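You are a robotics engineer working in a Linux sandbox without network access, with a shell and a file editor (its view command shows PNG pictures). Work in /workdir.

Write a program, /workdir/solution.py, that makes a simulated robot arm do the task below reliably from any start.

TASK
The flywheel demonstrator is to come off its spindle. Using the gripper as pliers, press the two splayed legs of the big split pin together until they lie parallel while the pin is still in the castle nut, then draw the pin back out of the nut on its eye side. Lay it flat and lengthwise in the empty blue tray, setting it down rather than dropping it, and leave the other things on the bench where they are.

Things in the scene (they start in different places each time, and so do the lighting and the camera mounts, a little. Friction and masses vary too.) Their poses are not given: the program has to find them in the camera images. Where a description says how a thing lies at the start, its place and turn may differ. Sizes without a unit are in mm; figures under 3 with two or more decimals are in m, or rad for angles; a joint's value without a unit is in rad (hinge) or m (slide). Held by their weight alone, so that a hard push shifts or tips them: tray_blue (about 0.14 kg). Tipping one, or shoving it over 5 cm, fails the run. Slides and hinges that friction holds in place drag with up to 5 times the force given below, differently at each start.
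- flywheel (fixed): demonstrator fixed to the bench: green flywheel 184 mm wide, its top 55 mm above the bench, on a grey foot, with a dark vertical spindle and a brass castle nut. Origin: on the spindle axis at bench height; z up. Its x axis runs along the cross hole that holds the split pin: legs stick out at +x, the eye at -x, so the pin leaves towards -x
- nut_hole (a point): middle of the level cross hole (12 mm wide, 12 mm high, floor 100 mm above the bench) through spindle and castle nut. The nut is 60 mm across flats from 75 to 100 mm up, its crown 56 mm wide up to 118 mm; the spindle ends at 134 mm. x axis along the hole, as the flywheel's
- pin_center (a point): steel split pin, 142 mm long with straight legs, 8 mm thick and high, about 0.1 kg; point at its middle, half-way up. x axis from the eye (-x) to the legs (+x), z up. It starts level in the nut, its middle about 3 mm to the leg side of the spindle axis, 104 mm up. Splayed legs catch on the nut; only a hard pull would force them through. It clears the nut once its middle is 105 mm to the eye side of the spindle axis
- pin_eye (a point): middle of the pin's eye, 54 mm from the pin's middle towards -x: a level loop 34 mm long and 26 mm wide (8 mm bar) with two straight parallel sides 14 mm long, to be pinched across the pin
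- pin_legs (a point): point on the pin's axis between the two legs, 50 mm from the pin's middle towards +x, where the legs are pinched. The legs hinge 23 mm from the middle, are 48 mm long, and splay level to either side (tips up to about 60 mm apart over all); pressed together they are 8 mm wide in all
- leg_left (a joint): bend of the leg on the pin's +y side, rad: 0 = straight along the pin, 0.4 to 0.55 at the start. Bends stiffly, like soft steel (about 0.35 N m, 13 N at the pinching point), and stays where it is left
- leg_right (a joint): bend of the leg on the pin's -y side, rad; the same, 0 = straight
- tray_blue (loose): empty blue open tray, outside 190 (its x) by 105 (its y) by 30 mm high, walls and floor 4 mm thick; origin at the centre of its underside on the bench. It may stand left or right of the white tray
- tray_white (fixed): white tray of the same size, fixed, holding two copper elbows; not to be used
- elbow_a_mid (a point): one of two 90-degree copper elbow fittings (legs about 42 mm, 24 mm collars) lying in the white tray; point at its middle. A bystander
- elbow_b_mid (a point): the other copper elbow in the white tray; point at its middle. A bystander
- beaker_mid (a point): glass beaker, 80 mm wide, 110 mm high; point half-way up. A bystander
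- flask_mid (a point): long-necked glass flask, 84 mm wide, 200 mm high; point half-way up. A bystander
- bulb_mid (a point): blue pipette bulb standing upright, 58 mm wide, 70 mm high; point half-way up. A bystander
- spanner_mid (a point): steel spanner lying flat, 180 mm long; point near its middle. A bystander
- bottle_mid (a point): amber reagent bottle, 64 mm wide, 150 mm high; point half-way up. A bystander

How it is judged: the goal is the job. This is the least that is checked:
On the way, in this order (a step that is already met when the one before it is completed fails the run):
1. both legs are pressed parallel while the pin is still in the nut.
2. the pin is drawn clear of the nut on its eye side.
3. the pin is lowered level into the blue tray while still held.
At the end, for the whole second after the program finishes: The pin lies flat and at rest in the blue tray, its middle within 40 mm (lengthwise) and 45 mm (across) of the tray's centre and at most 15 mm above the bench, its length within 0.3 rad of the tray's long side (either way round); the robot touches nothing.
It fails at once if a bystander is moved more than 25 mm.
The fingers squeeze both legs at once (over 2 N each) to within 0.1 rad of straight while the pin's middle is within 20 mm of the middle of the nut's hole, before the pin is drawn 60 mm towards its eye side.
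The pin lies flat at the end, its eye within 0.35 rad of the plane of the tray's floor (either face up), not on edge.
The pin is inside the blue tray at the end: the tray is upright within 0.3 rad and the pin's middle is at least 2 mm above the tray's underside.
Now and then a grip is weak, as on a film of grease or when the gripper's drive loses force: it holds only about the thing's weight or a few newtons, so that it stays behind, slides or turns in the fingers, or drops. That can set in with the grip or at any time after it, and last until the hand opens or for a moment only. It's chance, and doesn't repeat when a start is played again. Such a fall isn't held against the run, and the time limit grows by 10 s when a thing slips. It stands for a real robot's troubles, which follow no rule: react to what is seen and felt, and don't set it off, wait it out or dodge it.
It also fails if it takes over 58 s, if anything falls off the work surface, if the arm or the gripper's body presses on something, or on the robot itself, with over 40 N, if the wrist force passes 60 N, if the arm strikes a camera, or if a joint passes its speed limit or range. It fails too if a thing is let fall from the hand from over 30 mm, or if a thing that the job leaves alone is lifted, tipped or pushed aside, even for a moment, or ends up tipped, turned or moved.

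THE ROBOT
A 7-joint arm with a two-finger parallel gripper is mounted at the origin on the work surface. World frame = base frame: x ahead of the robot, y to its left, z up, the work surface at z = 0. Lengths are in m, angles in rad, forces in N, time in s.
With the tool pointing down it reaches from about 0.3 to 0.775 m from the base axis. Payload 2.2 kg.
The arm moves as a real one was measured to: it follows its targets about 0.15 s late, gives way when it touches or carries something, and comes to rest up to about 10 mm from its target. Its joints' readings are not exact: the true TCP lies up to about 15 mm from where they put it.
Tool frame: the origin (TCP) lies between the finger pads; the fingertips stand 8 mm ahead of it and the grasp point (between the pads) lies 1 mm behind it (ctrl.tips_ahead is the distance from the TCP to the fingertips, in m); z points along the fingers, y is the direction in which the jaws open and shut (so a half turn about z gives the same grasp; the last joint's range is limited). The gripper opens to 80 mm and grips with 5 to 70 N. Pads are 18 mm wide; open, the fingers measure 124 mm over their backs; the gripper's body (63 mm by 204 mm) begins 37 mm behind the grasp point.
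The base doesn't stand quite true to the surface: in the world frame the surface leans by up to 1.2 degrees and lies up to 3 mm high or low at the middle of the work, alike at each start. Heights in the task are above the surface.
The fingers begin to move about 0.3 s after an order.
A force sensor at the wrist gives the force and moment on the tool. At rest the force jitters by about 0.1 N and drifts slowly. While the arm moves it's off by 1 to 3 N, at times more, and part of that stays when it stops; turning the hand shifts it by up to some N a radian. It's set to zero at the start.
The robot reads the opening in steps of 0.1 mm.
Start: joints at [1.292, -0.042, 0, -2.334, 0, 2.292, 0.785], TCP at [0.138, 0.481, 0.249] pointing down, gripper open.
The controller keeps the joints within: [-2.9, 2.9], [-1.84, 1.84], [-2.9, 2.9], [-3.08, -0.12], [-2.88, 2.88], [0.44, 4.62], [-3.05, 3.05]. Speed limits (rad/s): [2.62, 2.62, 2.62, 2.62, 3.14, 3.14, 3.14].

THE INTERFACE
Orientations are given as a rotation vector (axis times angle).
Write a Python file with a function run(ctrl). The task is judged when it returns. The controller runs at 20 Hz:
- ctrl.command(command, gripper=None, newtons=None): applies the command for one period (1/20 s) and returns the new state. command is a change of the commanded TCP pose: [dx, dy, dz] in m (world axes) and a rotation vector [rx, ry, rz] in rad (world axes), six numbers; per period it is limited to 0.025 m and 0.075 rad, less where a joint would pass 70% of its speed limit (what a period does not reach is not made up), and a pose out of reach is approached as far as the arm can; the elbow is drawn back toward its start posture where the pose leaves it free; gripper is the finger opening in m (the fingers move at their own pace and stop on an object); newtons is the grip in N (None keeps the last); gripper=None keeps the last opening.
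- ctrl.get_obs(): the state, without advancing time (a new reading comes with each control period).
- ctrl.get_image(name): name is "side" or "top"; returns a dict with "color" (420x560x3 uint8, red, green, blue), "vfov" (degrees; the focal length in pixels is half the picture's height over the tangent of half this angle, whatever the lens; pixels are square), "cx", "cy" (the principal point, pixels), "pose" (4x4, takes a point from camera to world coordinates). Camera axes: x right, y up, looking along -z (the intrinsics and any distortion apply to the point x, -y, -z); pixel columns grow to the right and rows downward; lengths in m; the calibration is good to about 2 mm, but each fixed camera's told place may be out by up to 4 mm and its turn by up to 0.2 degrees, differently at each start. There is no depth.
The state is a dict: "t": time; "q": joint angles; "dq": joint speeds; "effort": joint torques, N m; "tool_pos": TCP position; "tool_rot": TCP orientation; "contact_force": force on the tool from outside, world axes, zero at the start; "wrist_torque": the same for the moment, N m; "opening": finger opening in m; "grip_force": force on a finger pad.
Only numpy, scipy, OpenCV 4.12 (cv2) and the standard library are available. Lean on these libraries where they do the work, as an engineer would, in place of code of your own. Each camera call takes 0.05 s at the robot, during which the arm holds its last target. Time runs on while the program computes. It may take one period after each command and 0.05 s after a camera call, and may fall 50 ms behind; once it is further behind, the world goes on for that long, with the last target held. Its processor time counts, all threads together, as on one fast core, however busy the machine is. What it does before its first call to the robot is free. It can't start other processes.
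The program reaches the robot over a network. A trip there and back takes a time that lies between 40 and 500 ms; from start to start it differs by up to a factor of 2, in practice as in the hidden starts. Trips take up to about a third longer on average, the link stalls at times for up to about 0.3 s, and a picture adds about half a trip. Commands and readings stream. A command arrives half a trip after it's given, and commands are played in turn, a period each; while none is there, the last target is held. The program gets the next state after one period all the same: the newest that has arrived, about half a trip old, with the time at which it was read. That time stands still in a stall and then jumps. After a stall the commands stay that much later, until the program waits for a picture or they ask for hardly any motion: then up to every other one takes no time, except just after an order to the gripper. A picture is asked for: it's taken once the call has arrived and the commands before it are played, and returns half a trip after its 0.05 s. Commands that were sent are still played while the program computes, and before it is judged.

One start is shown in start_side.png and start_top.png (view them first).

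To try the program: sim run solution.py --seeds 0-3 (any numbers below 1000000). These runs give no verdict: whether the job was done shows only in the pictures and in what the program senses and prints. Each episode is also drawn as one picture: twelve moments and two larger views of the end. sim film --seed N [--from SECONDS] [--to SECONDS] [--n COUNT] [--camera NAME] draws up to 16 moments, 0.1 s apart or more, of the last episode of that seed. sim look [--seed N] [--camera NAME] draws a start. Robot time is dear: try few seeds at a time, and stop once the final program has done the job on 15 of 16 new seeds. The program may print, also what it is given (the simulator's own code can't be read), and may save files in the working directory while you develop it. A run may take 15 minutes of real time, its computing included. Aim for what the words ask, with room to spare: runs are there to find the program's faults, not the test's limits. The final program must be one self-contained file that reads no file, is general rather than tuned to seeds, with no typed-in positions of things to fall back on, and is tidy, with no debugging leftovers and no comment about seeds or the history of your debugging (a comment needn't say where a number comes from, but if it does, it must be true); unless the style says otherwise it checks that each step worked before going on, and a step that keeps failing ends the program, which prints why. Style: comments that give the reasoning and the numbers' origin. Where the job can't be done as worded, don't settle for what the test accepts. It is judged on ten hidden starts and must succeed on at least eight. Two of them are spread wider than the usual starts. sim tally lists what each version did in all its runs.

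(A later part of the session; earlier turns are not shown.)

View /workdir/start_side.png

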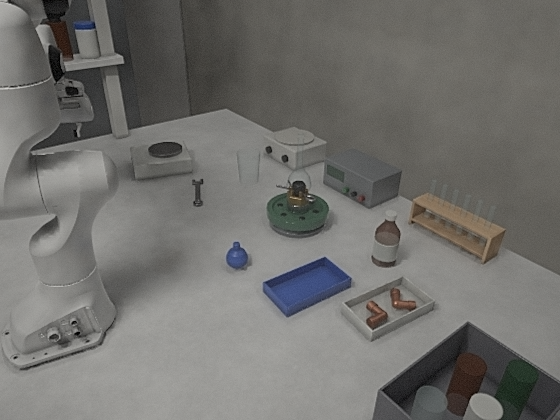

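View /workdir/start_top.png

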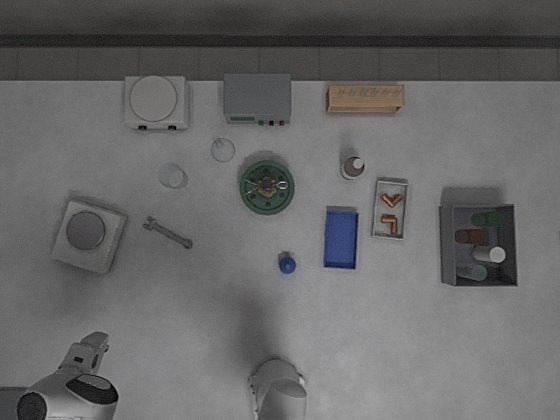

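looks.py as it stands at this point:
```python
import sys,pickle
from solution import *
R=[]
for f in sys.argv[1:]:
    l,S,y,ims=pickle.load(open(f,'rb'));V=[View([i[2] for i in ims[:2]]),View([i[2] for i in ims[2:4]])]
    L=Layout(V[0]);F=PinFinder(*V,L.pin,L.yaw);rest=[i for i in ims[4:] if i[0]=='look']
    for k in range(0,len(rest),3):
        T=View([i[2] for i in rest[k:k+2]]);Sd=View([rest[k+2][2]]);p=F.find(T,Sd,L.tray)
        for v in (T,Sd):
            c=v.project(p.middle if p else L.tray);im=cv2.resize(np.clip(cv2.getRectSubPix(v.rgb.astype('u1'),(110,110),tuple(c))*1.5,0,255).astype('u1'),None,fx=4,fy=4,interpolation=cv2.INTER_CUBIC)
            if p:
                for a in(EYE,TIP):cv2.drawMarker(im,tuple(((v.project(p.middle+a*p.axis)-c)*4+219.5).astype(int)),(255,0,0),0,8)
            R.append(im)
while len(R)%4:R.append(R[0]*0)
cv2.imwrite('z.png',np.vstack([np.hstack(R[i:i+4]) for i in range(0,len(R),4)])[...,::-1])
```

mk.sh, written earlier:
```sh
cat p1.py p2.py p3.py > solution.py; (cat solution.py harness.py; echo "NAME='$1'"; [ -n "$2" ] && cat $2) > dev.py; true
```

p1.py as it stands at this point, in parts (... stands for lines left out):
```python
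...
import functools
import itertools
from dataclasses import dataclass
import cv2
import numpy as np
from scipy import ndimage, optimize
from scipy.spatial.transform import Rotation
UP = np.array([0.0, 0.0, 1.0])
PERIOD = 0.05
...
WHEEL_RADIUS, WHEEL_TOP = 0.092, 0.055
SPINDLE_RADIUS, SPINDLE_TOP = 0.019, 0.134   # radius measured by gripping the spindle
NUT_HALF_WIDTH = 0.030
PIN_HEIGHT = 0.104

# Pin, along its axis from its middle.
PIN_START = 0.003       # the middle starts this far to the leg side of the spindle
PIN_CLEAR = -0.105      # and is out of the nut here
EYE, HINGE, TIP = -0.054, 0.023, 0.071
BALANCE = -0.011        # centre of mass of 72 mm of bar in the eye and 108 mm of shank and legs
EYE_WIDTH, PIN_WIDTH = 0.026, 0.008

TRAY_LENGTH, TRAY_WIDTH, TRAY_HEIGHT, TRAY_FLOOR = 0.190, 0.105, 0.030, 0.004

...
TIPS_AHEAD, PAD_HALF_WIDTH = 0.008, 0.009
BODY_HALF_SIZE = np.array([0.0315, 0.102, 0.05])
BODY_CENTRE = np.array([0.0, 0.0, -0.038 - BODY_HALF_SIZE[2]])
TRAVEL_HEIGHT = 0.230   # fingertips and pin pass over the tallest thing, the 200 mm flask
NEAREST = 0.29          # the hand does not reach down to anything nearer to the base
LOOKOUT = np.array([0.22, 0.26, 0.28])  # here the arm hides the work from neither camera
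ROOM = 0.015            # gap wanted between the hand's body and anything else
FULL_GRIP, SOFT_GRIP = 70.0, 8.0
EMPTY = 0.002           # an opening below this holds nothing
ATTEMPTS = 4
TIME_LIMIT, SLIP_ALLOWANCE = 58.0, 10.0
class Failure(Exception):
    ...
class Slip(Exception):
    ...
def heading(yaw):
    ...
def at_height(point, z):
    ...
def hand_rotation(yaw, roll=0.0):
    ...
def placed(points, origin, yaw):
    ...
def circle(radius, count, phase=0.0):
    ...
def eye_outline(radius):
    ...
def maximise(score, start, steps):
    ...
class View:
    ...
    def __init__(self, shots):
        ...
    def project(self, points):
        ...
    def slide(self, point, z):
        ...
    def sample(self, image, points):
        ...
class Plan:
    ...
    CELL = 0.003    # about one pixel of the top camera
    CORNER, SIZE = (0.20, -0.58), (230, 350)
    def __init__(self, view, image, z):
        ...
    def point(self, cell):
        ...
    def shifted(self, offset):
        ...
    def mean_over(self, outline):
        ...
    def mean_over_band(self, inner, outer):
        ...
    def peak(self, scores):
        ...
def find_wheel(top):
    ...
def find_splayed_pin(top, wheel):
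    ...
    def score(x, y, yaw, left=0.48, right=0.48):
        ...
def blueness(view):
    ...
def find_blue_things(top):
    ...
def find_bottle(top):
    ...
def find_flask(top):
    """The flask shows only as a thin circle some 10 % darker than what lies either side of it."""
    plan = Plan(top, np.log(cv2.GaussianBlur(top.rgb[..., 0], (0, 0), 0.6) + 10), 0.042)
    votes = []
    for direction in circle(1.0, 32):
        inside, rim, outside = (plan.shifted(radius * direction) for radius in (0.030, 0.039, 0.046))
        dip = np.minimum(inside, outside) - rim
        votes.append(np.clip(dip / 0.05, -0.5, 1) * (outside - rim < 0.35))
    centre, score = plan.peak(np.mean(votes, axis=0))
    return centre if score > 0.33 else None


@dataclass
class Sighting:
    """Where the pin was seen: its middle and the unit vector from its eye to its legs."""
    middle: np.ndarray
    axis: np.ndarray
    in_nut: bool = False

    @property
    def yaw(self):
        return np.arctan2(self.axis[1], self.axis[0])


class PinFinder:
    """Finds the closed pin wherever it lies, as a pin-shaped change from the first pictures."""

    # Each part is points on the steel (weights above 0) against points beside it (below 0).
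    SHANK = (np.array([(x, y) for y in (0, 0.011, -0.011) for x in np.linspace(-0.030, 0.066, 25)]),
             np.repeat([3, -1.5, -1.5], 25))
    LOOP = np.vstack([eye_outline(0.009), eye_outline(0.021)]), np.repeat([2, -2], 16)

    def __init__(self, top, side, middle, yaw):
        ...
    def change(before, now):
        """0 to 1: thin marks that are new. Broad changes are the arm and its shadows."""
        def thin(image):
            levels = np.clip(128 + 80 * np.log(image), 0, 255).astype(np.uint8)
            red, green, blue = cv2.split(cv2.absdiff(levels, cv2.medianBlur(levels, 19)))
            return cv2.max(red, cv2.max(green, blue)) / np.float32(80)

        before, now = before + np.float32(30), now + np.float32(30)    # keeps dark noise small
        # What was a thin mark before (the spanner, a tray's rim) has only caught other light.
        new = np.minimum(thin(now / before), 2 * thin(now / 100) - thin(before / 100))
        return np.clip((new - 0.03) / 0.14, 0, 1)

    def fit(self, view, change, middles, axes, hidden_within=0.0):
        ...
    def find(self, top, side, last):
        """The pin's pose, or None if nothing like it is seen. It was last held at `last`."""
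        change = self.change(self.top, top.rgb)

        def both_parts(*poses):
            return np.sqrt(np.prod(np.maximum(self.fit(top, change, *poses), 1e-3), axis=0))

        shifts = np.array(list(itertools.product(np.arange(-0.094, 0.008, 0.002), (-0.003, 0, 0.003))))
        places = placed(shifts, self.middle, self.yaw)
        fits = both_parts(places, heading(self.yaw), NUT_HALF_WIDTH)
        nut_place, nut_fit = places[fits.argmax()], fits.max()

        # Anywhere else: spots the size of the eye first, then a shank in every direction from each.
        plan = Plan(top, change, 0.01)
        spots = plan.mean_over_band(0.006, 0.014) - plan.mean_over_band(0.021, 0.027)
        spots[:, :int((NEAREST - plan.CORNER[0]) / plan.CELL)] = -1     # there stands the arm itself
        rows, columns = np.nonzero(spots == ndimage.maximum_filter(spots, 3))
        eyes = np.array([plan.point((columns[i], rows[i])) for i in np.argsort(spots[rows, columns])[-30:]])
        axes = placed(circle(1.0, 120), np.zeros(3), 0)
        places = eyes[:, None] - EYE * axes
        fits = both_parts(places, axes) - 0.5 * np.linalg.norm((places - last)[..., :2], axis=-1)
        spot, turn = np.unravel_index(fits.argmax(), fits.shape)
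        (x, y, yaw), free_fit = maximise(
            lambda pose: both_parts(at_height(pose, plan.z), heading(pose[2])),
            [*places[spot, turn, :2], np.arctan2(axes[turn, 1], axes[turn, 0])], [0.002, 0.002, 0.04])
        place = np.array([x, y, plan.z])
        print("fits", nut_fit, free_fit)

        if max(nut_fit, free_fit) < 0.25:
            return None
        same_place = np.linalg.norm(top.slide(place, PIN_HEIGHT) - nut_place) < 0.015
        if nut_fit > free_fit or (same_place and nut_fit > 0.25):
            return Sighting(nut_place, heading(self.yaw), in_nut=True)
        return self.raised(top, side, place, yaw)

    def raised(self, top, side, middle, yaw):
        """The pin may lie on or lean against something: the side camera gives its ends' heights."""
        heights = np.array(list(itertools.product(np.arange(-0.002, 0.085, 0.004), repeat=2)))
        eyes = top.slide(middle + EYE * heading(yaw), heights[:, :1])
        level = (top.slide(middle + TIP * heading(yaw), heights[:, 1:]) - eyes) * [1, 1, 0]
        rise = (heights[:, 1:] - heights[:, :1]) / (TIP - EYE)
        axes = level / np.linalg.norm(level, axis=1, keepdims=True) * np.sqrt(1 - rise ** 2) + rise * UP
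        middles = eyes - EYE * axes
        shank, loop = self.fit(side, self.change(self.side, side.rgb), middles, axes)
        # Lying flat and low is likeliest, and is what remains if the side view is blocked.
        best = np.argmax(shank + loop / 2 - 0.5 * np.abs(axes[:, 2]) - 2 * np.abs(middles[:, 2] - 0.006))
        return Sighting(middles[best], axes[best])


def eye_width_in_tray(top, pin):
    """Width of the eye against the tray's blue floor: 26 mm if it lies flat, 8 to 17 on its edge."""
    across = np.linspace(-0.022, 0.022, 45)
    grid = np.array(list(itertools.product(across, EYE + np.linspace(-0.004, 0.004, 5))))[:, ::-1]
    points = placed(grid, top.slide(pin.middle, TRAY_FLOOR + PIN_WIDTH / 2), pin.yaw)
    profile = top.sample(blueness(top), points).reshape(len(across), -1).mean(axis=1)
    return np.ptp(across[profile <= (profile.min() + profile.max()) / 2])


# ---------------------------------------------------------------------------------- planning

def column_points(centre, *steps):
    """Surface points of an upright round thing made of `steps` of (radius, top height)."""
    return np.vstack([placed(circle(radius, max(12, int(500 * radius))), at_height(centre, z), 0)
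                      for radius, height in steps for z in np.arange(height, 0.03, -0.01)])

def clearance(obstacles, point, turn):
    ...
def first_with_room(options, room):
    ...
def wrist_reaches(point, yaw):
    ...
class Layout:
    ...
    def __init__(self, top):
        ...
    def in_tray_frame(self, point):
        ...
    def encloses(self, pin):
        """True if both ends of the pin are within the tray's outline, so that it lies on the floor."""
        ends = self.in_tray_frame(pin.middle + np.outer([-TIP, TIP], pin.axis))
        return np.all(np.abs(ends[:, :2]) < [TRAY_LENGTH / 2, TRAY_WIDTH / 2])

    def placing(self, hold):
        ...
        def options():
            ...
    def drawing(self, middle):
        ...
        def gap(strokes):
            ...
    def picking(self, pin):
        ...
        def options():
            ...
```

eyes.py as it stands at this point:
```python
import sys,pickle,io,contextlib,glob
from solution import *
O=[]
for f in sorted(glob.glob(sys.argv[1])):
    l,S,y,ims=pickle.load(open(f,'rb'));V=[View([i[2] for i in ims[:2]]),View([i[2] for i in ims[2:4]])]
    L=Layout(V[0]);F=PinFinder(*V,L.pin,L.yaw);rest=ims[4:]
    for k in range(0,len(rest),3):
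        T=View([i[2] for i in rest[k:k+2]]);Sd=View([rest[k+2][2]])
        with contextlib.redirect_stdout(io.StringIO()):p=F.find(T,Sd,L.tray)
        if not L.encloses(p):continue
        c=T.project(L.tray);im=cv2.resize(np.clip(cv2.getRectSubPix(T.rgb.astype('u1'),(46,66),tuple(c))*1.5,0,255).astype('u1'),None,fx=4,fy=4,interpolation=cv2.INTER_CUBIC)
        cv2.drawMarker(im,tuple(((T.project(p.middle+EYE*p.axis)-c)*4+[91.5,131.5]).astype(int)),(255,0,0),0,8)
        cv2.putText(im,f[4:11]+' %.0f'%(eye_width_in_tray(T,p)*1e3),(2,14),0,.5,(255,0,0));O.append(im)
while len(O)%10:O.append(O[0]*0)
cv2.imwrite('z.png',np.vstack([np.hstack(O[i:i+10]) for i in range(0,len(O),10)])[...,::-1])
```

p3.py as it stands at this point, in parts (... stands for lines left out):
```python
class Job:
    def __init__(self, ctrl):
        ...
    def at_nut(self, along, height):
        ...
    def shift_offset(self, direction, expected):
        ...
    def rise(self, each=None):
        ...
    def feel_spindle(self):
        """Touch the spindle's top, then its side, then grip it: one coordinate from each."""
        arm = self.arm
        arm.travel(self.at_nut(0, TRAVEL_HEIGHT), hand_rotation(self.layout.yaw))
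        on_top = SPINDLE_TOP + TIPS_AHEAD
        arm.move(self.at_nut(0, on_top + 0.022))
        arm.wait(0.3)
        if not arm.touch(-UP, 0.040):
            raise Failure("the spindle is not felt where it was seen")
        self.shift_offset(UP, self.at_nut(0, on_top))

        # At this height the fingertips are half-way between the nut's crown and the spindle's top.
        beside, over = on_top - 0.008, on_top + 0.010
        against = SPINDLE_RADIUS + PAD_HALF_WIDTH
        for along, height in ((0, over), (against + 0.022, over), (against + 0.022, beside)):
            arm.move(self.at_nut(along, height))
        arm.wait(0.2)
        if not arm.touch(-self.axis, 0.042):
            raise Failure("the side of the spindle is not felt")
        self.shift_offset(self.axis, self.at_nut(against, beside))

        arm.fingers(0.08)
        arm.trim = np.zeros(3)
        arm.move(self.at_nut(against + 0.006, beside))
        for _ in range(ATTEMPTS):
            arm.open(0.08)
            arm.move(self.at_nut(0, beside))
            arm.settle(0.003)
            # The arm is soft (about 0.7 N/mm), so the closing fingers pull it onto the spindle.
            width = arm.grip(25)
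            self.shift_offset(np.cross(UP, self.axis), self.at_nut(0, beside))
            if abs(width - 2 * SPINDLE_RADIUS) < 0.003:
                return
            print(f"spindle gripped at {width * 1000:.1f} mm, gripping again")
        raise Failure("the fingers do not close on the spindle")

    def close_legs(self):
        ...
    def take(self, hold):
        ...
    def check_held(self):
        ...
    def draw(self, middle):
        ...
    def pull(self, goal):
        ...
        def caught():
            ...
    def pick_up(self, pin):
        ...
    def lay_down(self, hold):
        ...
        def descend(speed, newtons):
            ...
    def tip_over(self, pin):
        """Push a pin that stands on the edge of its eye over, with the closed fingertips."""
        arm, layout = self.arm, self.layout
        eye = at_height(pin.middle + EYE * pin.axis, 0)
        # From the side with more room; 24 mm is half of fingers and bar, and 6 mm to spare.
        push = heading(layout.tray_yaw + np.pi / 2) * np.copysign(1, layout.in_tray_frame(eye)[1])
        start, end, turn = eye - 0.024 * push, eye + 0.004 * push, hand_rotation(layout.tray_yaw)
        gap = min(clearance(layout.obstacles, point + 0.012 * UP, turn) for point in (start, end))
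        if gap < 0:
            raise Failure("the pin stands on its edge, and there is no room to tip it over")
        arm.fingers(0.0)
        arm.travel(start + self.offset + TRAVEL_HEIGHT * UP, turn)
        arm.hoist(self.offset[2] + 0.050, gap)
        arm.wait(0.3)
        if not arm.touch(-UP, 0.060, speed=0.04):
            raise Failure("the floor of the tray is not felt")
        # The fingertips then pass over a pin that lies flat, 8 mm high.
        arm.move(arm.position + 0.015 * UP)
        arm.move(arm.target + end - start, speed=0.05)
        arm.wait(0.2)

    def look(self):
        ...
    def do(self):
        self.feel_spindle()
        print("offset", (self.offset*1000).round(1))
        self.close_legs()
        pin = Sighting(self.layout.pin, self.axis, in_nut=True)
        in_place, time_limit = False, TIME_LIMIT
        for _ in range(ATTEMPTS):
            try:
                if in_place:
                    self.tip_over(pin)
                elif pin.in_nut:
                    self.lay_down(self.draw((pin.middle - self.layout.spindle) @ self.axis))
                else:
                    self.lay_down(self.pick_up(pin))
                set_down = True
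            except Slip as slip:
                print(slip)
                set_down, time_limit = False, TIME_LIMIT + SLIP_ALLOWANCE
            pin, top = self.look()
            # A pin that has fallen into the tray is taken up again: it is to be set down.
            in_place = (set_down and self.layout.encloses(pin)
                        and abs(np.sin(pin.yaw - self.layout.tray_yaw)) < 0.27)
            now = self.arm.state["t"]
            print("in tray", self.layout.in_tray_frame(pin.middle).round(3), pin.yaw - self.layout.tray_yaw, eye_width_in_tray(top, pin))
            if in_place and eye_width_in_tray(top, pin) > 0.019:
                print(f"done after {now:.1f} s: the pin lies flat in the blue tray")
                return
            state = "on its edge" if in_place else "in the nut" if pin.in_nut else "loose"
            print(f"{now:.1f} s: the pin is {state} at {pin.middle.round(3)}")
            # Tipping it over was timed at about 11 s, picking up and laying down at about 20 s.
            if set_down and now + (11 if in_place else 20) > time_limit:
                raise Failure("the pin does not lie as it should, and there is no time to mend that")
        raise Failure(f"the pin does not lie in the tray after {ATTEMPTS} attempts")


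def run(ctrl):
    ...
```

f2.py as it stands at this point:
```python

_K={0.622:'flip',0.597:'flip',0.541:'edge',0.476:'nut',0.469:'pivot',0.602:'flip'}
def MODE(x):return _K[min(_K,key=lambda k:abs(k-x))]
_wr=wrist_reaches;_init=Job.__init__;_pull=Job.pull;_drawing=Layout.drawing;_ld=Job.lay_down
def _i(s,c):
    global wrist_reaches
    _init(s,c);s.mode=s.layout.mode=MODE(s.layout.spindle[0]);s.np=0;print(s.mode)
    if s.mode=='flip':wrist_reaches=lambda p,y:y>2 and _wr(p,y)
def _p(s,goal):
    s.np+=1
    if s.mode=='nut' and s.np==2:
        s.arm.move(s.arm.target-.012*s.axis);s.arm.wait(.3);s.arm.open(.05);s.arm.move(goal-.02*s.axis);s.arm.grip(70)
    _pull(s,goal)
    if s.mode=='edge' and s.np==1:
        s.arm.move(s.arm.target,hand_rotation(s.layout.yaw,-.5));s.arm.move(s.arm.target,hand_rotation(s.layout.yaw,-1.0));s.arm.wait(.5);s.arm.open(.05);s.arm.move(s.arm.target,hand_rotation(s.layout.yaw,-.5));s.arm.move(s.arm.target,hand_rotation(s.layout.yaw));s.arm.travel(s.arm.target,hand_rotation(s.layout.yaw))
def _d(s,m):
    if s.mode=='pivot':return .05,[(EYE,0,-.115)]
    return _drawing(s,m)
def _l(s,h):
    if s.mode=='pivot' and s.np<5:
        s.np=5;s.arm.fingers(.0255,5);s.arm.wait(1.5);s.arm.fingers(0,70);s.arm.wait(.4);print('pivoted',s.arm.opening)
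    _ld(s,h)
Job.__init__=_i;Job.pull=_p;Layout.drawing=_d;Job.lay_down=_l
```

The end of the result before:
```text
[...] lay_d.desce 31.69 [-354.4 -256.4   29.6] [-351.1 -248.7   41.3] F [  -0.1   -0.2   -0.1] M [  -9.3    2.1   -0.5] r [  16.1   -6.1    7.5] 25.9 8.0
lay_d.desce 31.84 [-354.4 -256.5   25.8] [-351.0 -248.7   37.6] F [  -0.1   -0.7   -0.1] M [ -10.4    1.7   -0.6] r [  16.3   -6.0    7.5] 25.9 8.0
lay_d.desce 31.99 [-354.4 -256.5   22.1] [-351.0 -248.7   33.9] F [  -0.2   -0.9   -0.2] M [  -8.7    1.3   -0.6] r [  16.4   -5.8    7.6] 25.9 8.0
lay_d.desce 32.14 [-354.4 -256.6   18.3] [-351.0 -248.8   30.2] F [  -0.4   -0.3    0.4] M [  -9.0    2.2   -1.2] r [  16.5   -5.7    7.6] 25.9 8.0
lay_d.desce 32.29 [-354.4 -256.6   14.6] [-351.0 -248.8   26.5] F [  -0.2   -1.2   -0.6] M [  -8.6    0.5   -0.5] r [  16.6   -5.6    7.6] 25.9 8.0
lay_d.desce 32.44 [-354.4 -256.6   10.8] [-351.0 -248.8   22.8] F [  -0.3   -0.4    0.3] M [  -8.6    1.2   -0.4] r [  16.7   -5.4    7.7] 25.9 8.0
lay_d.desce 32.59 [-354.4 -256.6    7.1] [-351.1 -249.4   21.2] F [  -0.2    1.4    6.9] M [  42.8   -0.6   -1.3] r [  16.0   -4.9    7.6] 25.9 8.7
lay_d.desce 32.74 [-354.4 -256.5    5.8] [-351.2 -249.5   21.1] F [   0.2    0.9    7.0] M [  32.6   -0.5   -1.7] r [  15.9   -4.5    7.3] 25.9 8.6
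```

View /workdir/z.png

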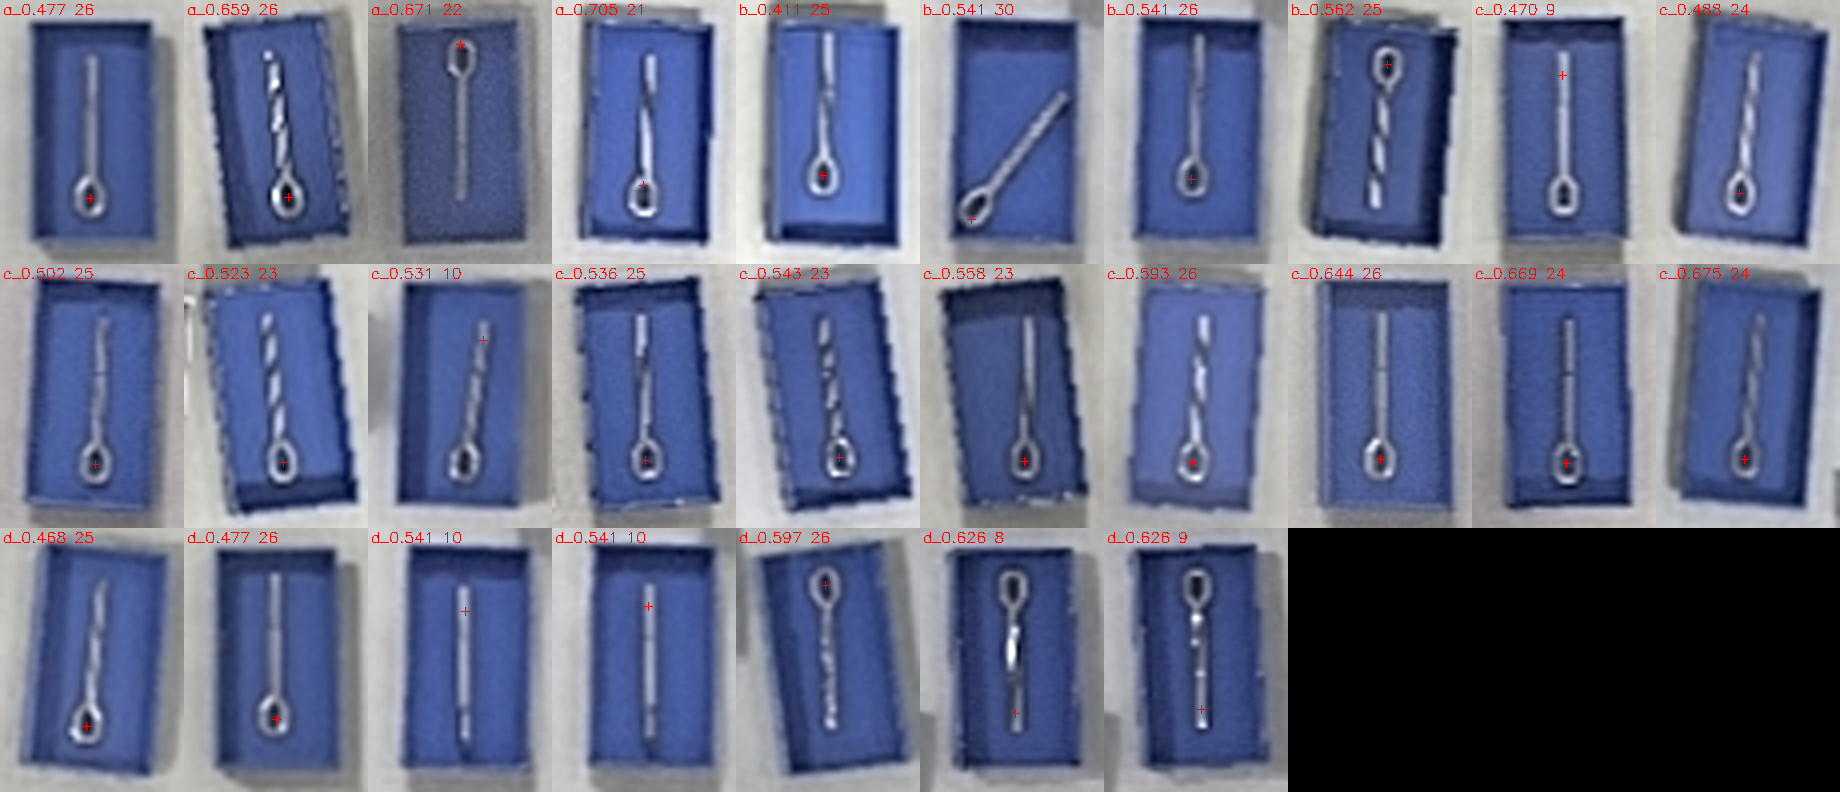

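```bash
cd /workdir; python3 - <<'E'
def rep(s,a,b):
    assert a in s,a
    return s.replace(a,b)
s=open('p1.py').read()
s=rep(s,'''        return np.clip((new - 0.03) / 0.14, 0, 1)''','''        # Scaled by the strongest change nearby, so that a bright pin looks no wider than a dull one.
        strongest = cv2.dilate(cv2.blur(new, (2, 2)), np.ones((5, 5)))
        return np.clip((new - 0.03) / np.maximum(0.14, 0.7 * strongest), 0, 1)''')
s=rep(s,"return self.raised(top, side, place, yaw)","return self.raised(top, side, change, place, yaw)")
s=rep(s,"def raised(self, top, side, middle, yaw):","def raised(self, top, side, top_change, middle, yaw):")
s=rep(s,"        shank, loop = self.fit(side, self.change(self.side, side.rgb), middles, axes)\n","        side_change = self.change(self.side, side.rgb)\n        shank, loop = self.fit(side, side_change, middles, axes)\n")
s=rep(s,'''        return Sighting(middles[best], axes[best])
''','''        # From above, a pin on its edge is a plain bar: the eye is the bulkier end in both pictures.
        ends = middles[best] + np.outer([EYE, -EYE], axes[best])
        bulk = sum(view.sample(cv2.GaussianBlur(change, (0, 0), 3), ends)
                   for view, change in ((top, top_change), (side, side_change)))
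        return Sighting(middles[best], axes[best] if bulk[0] >= bulk[1] else -axes[best])
''')
a=s.index('def eye_width_in_tray');b=s.index('# ---------------------------------------------------------------------------------- planning')
s=s[:a]+'''def width_in_tray(top, pin):
    """The pin's widest end against the blue floor: 26 mm if it lies flat, about 10 on its edge."""
    blue, middle = blueness(top), top.slide(pin.middle, TRAY_FLOOR + PIN_WIDTH / 2)
    across = np.linspace(-0.020, 0.020, 41)
    widths = []
    for along in np.outer([-1, 1], [0.046, 0.052, 0.058]).ravel():
        profile = top.sample(blue, placed(np.c_[np.full(41, along), across], middle, pin.yaw))
        widths.append(np.ptp(across[profile <= (profile.min() + profile.max()) / 2]))
    return max(widths)


'''+s[b:]
s=rep(s,"PIN_CLEAR = -0.105 ","PIN_SQUEEZED = -0.001   # closing the legs was seen to move it about 4 mm to the eye side\nPIN_CLEAR = -0.105 ")
s=rep(s,"# and is out of the nut here","# here it is out of the nut")
open('p1.py','w').write(s)
s=open('p3.py').read()
s=s.replace("eye_width_in_tray","width_in_tray")
s=rep(s,"pin = Sighting(self.layout.pin, self.axis, in_nut=True)","pin = Sighting(self.layout.spindle + PIN_SQUEEZED * self.axis, self.axis, in_nut=True)")
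s=rep(s,'''        arm.move(arm.position + 0.015 * UP)
''','''        arm.move(arm.position + 0.015 * UP)
        arm.settle(0.003)
''')
s=rep(s,'''        arm.wait(0.2)

    def look''','''        arm.wait(0.4)

    def look''')
open('p3.py','w').write(s)
E
sh mk.sh d; sed -i 's/eye_width/width/' eyes.py; python3 eyes.py 'log/[abcd]_*'; cp z.png z2.png; python3 looks.py log/b_0.6* log/b_0.56* log/d_0.477* log/d_0.541*; python3 looks.py log/c_* | tr '\n' ' '; python3 looks.py log/b_0.6* log/b_0.56* log/d_0.477* log/d_0.541* >/dev/null
```

View /workdir/z2.png

View /workdir/z.png

```text
fits 0.12103849072530729 0.6076628637623489
fits 0.17155601254576416 0.4823852600668748
fits 0.14596146474207927 0.724856455864211
fits 0.599991910590603 0.528588556511942
fits 0.14459067793263253 0.6689298117396755
fits 0.10282988877300786 0.5809294412715537
fits 0.14679838674283074 0.6040935537277475
fits 0.12342143780389726 0.728686405106344 fits 0.08635753190753274 0.6928983691338333 fits 0.12371026923609649 0.7102446481213611 fits 0.1394687281131978 0.7145826781651461 fits 0.1060224667421315 0.5637586605984921 fits 0.13541570395005328 0.7468947390572755 fits 0.2130004151983073 0.6725496873513453 fits 0.1953649657377175 0.7022809489768874 fits 0.024760445886947716 0.7475790441770169 fits 0.11931470210251913 0.7023175439671165 fits 0.10698222843134919 0.6171456506167029 fits 0.17919977122090824 0.6008533439545132
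```

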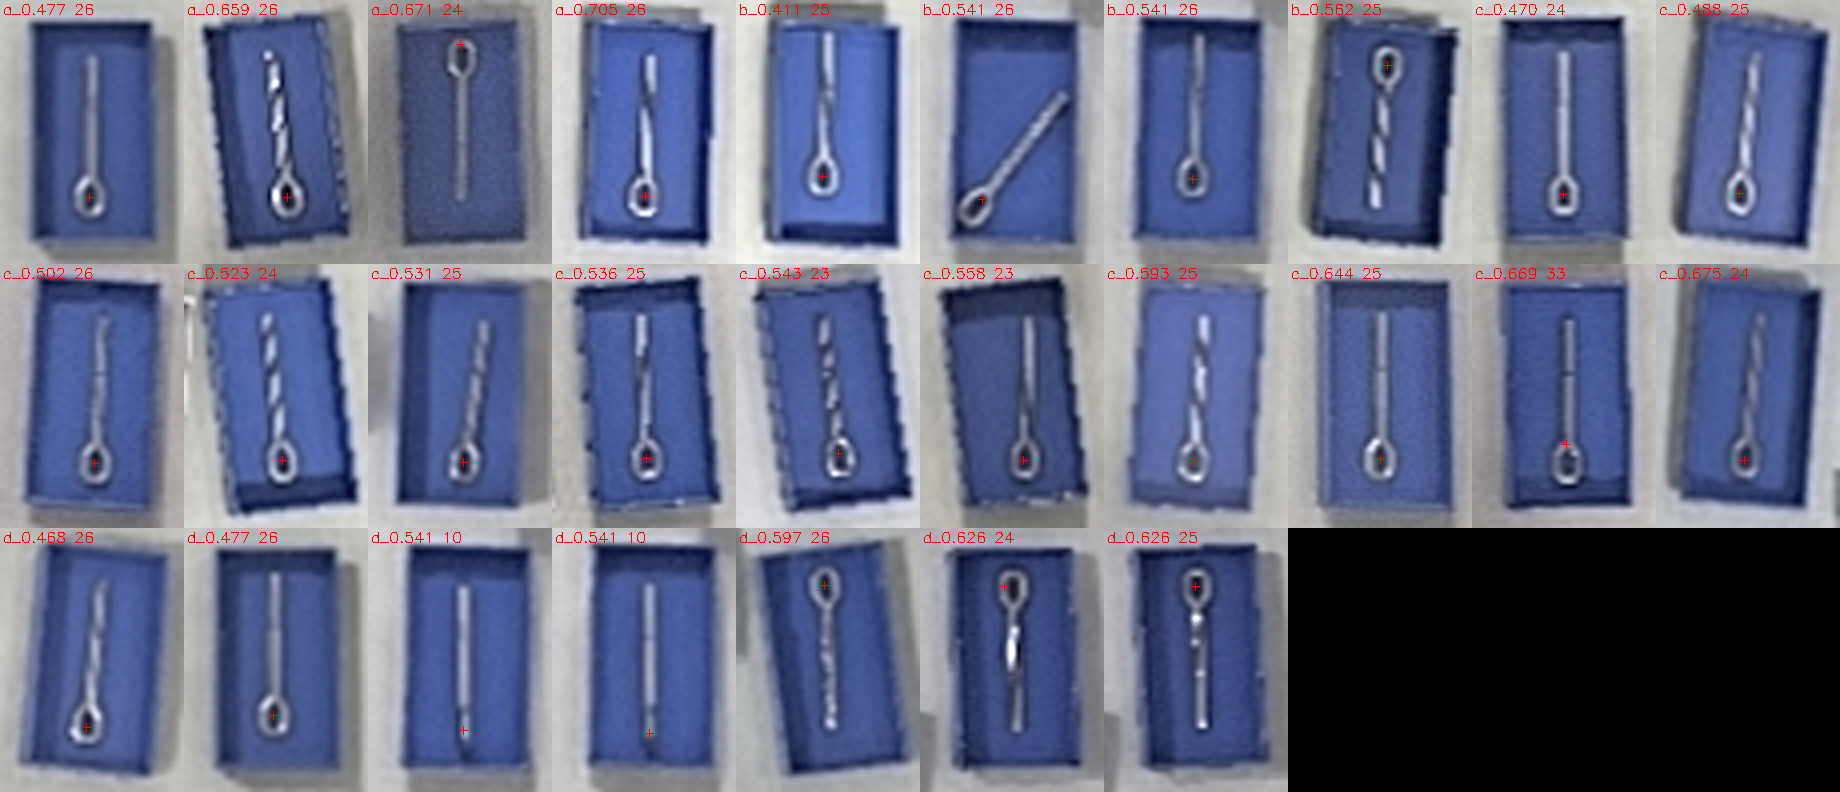

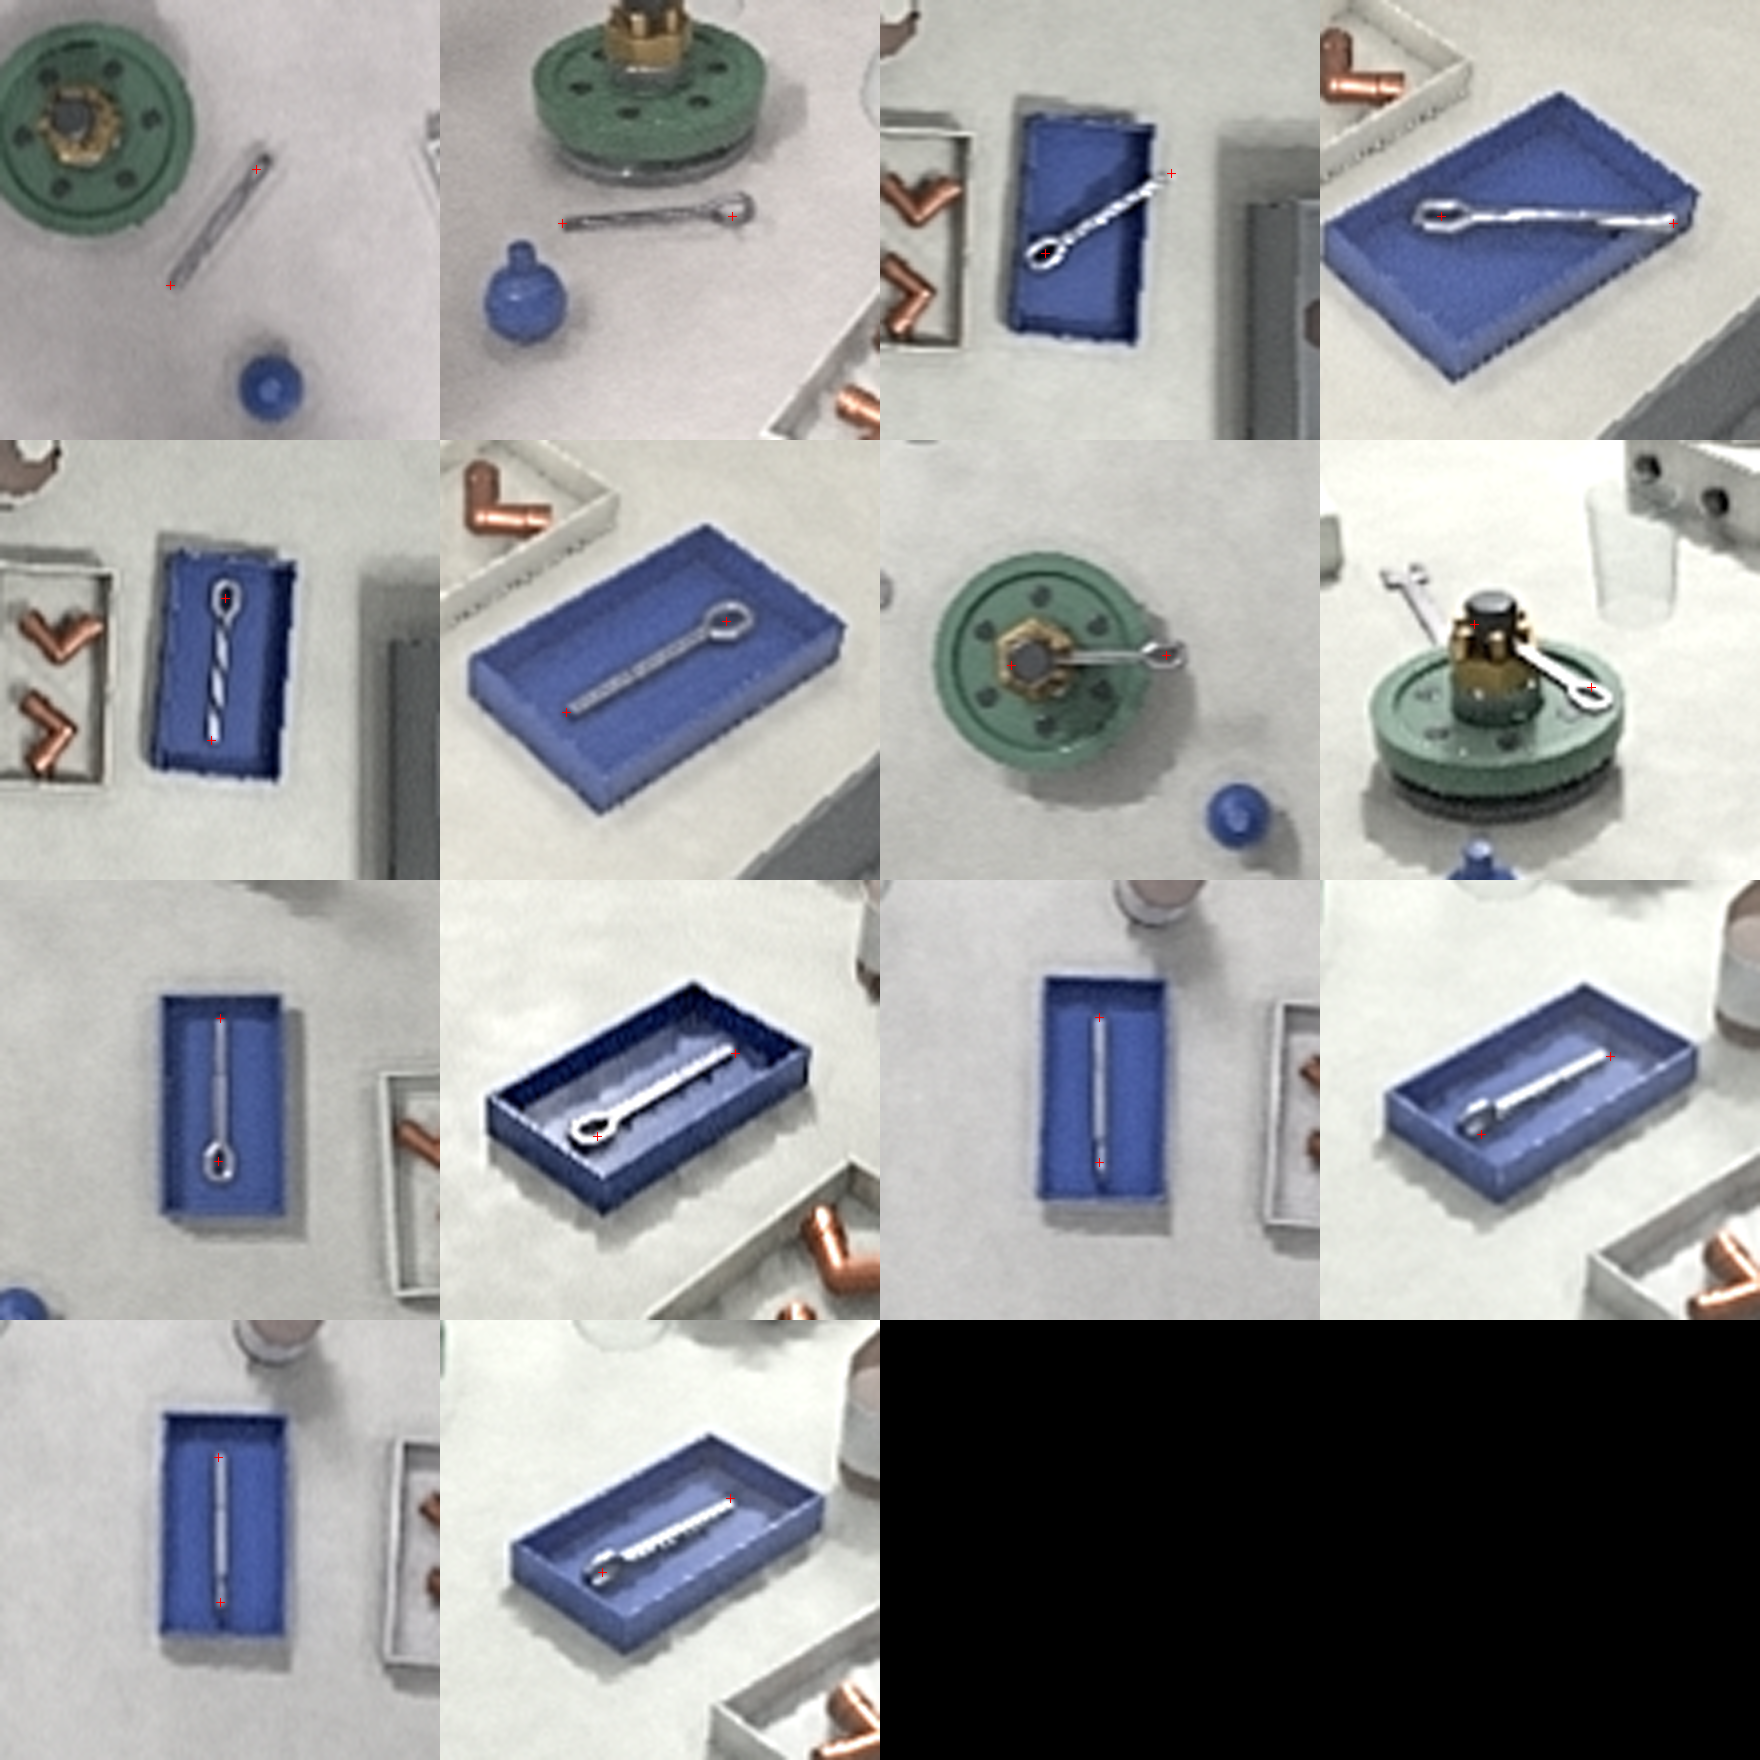

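```bash
cd /workdir; python3 - <<'E'
def rep(s,a,b):
    assert a in s,a
    return s.replace(a,b)
s=open('p1.py').read()
s=rep(s,'''    LOOP = np.vstack([eye_outline(0.009), eye_outline(0.021)]), np.repeat([2, -2], 16)
''','''    # The eye's sides count most, since its ends look like any other part of the bar.
    LOOP = (np.vstack([eye_outline(0.009), eye_outline(0.021)]),
            np.concatenate([0.4 + 3.2 * circle(1.0, 16, np.pi / 16)[:, 1] ** 2, np.full(16, -2)]))
''')
s=rep(s,'''        """True if both ends of the pin are within the tray's outline, so that it lies on the floor."""
        ends = self.in_tray_frame(pin.middle + np.outer([-TIP, TIP], pin.axis))
        return np.all(np.abs(ends[:, :2]) < [TRAY_LENGTH / 2, TRAY_WIDTH / 2])
''','''        """True if the pin lies on the tray's floor, with both ends inside the walls."""
        ends = self.in_tray_frame(pin.middle + np.outer([-TIP, TIP], pin.axis))
        overhang = np.max(np.abs(ends[:, :2]) - [TRAY_LENGTH / 2, TRAY_WIDTH / 2])
        # The camera may be a few mm out; a pin with an end on a wall would slope by 0.2.
        return overhang < (0.008 if abs(pin.axis[2]) < 0.12 else -0.004)
''')
open('p1.py','w').write(s)
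s=open('p3.py').read()
s=rep(s,'''            # Tipping it over was timed at about 11 s, picking up and laying down at about 20 s.
            if set_down and now + (11 if in_place else 20) > time_limit:
                raise Failure("the pin does not lie as it should, and there is no time to mend that")
''','''            if in_place and now + 12 > time_limit:     # as timed, tipping takes 11 to 12 s
                raise Failure("there is no time left to tip the pin over")
''')
open('p3.py','w').write(s)
E
sh mk.sh e;python3 eyes.py 'log/[abcd]_*'; python3 looks.py log/b_0.6* log/b_0.56* log/d_0.477* log/d_0.541* | tr '\n' ' '; python3 eyes.py 'log/[abcd]_*'
sed -i "s/s.arm.fingers(.0255,5);s.arm.wait(1.5)/s.arm.fingers(.0258,5);s.arm.wait(3.5)/; s/0.602:'flip'/0.602:'drop'/; s/0.622:'flip'/0.622:'drop'/" f2.py; cat >> f2.py <<'E'
_rise=Job.rise
def _r(s,each=None):
    if s.mode=='drop' and s.np<5:
        s.np=5;s.arm.wait(.3);s.arm.fingers(.012);s.arm.wait(.3);s.arm.fingers(0)
    _rise(s,each)
Job.rise=_r
E
sh mk.sh e f2.py; sim run dev.py --seeds 0,2,4,7 | grep -v printed
```

View /workdir/z.png

```text
fits 0.12356030331634792 0.6023619728731577 fits 0.1617091268672345 0.5114640174954846 fits 0.13391991431159164 0.7265092902402166 fits 0.6134159137540468 0.5612094104524754 fits 0.11734666183434905 0.6887690390760823 fits 0.1013337934370769 0.5275743775209828 fits 0.12635817852778272 0.5658524977434162 seed 0: ran (41.87 s, 0.27 s of it while the program computed)
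  peaks (forces smoothed over 0.04 s; joint_speed as a share of its limit): {'wrist_N': 15.69, 'joint_speed': 0.39}
    pivot
    offset [-0.2 -6.1  4.6]
    legs pressed to 6.7 mm with 29 N
    drawing with 50 mm to spare: [[-0.054, 0.0, -0.115]]
    pivoted 0.024926
    down [ 0.4 -0.3 17.9] 34.7667
    fits 0.16005143209898628 0.6675194155470031
    in tray [ 0.001 -0.002 -0.   ] -0.0015363227207372265 0.025
    done after 40.5 s: the pin lies flat in the blue tray
    /workdir/log/e_0.468_0.040.pkl
seed 2: ran (31.17 s, 1.46 s of it while the program computed)
  peaks (forces smoothed over 0.04 s; joint_speed as a share of its limit): {'wrist_N': 12.29, 'joint_speed': 0.45}
    drop
    offset [-1.4 -4.9  8.7]
    legs pressed to 6.7 mm with 30 N
    drawing with 30 mm to spare: [[-0.054, 0.0, -0.035], [-0.011, 0.0, -0.115]]
    the pin has left the fingers
    fits 0.172808748902953 0.5811559533922097
    in tray [0.014 0.161 0.004] 2.338531360087991 0.04
    29.1 s: the pin is loose at [ 0.56  -0.079  0.004]
    stopped: the fallen pin lies too close to other things to be picked up
    /workdir/log/e_0.626_0.052.pkl
seed 4: ran (31.77 s, 1.32 s of it while the program computed)
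  peaks (forces smoothed over 0.04 s; joint_speed as a share of its limit): {'wrist_N': 20.38, 'joint_speed': 0.47}
    drop
    offset [ 6.3 -1.8  8. ]
    legs pressed to 6.7 mm with 31 N
    drawing with 80 mm to spare: [[-0.054, 0.0, -0.035], [-0.011, 0.0, -0.115]]
    the pin has left the fingers
    fits 0.08255457370674328 0.8213544567165607
    in tray [0.057 0.473 0.   ] 2.2312984871813137 0.04
    29.8 s: the pin is loose at [0.529 0.064 0.   ]
    stopped: the fallen pin lies too close to other things to be picked up
    /workdir/log/e_0.602_0.183.pkl
seed 7: ran (53.72 s, 0.55 s of it while the program computed)
  peaks (forces smoothed over 0.04 s; joint_speed as a share of its limit): {'wrist_N': 22.81, 'joint_speed': 0.63}
    edge
    offset [ 6.1 -0.4  6.4]
    legs pressed to 6.6 mm with 25 N
    drawing with 87 mm to spare: [[-0.054, 0.0, -0.035], [-0.011, 0.0, -0.115]]
    down [ 1.2 -0.3 18.3] 35.7417
    fits 0.13659592536452475 0.5106768616017706
    in tray [-0.01   0.003  0.011] 0.00505098175806012 0.011
    40.7 s: the pin is on its edge at [ 0.58  -0.189  0.011]
    fits 0.14338102636400563 0.6252590315920495
    in tray [-0.006  0.017  0.014] -0.06474090522392881 0.025
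    done after 52.2 s: the pin lies flat in the blue tray
    /workdir/log/e_0.541_0.112.pkl
seed 0 drawn, picture: /workdir/pics/film_45_0.png
seed 2 drawn, picture: /workdir/pics/film_45_2.png
seed 4 drawn, picture: /workdir/pics/film_45_4.png
seed 7 drawn, picture: /workdir/pics/film_45_7.png
4 run
```

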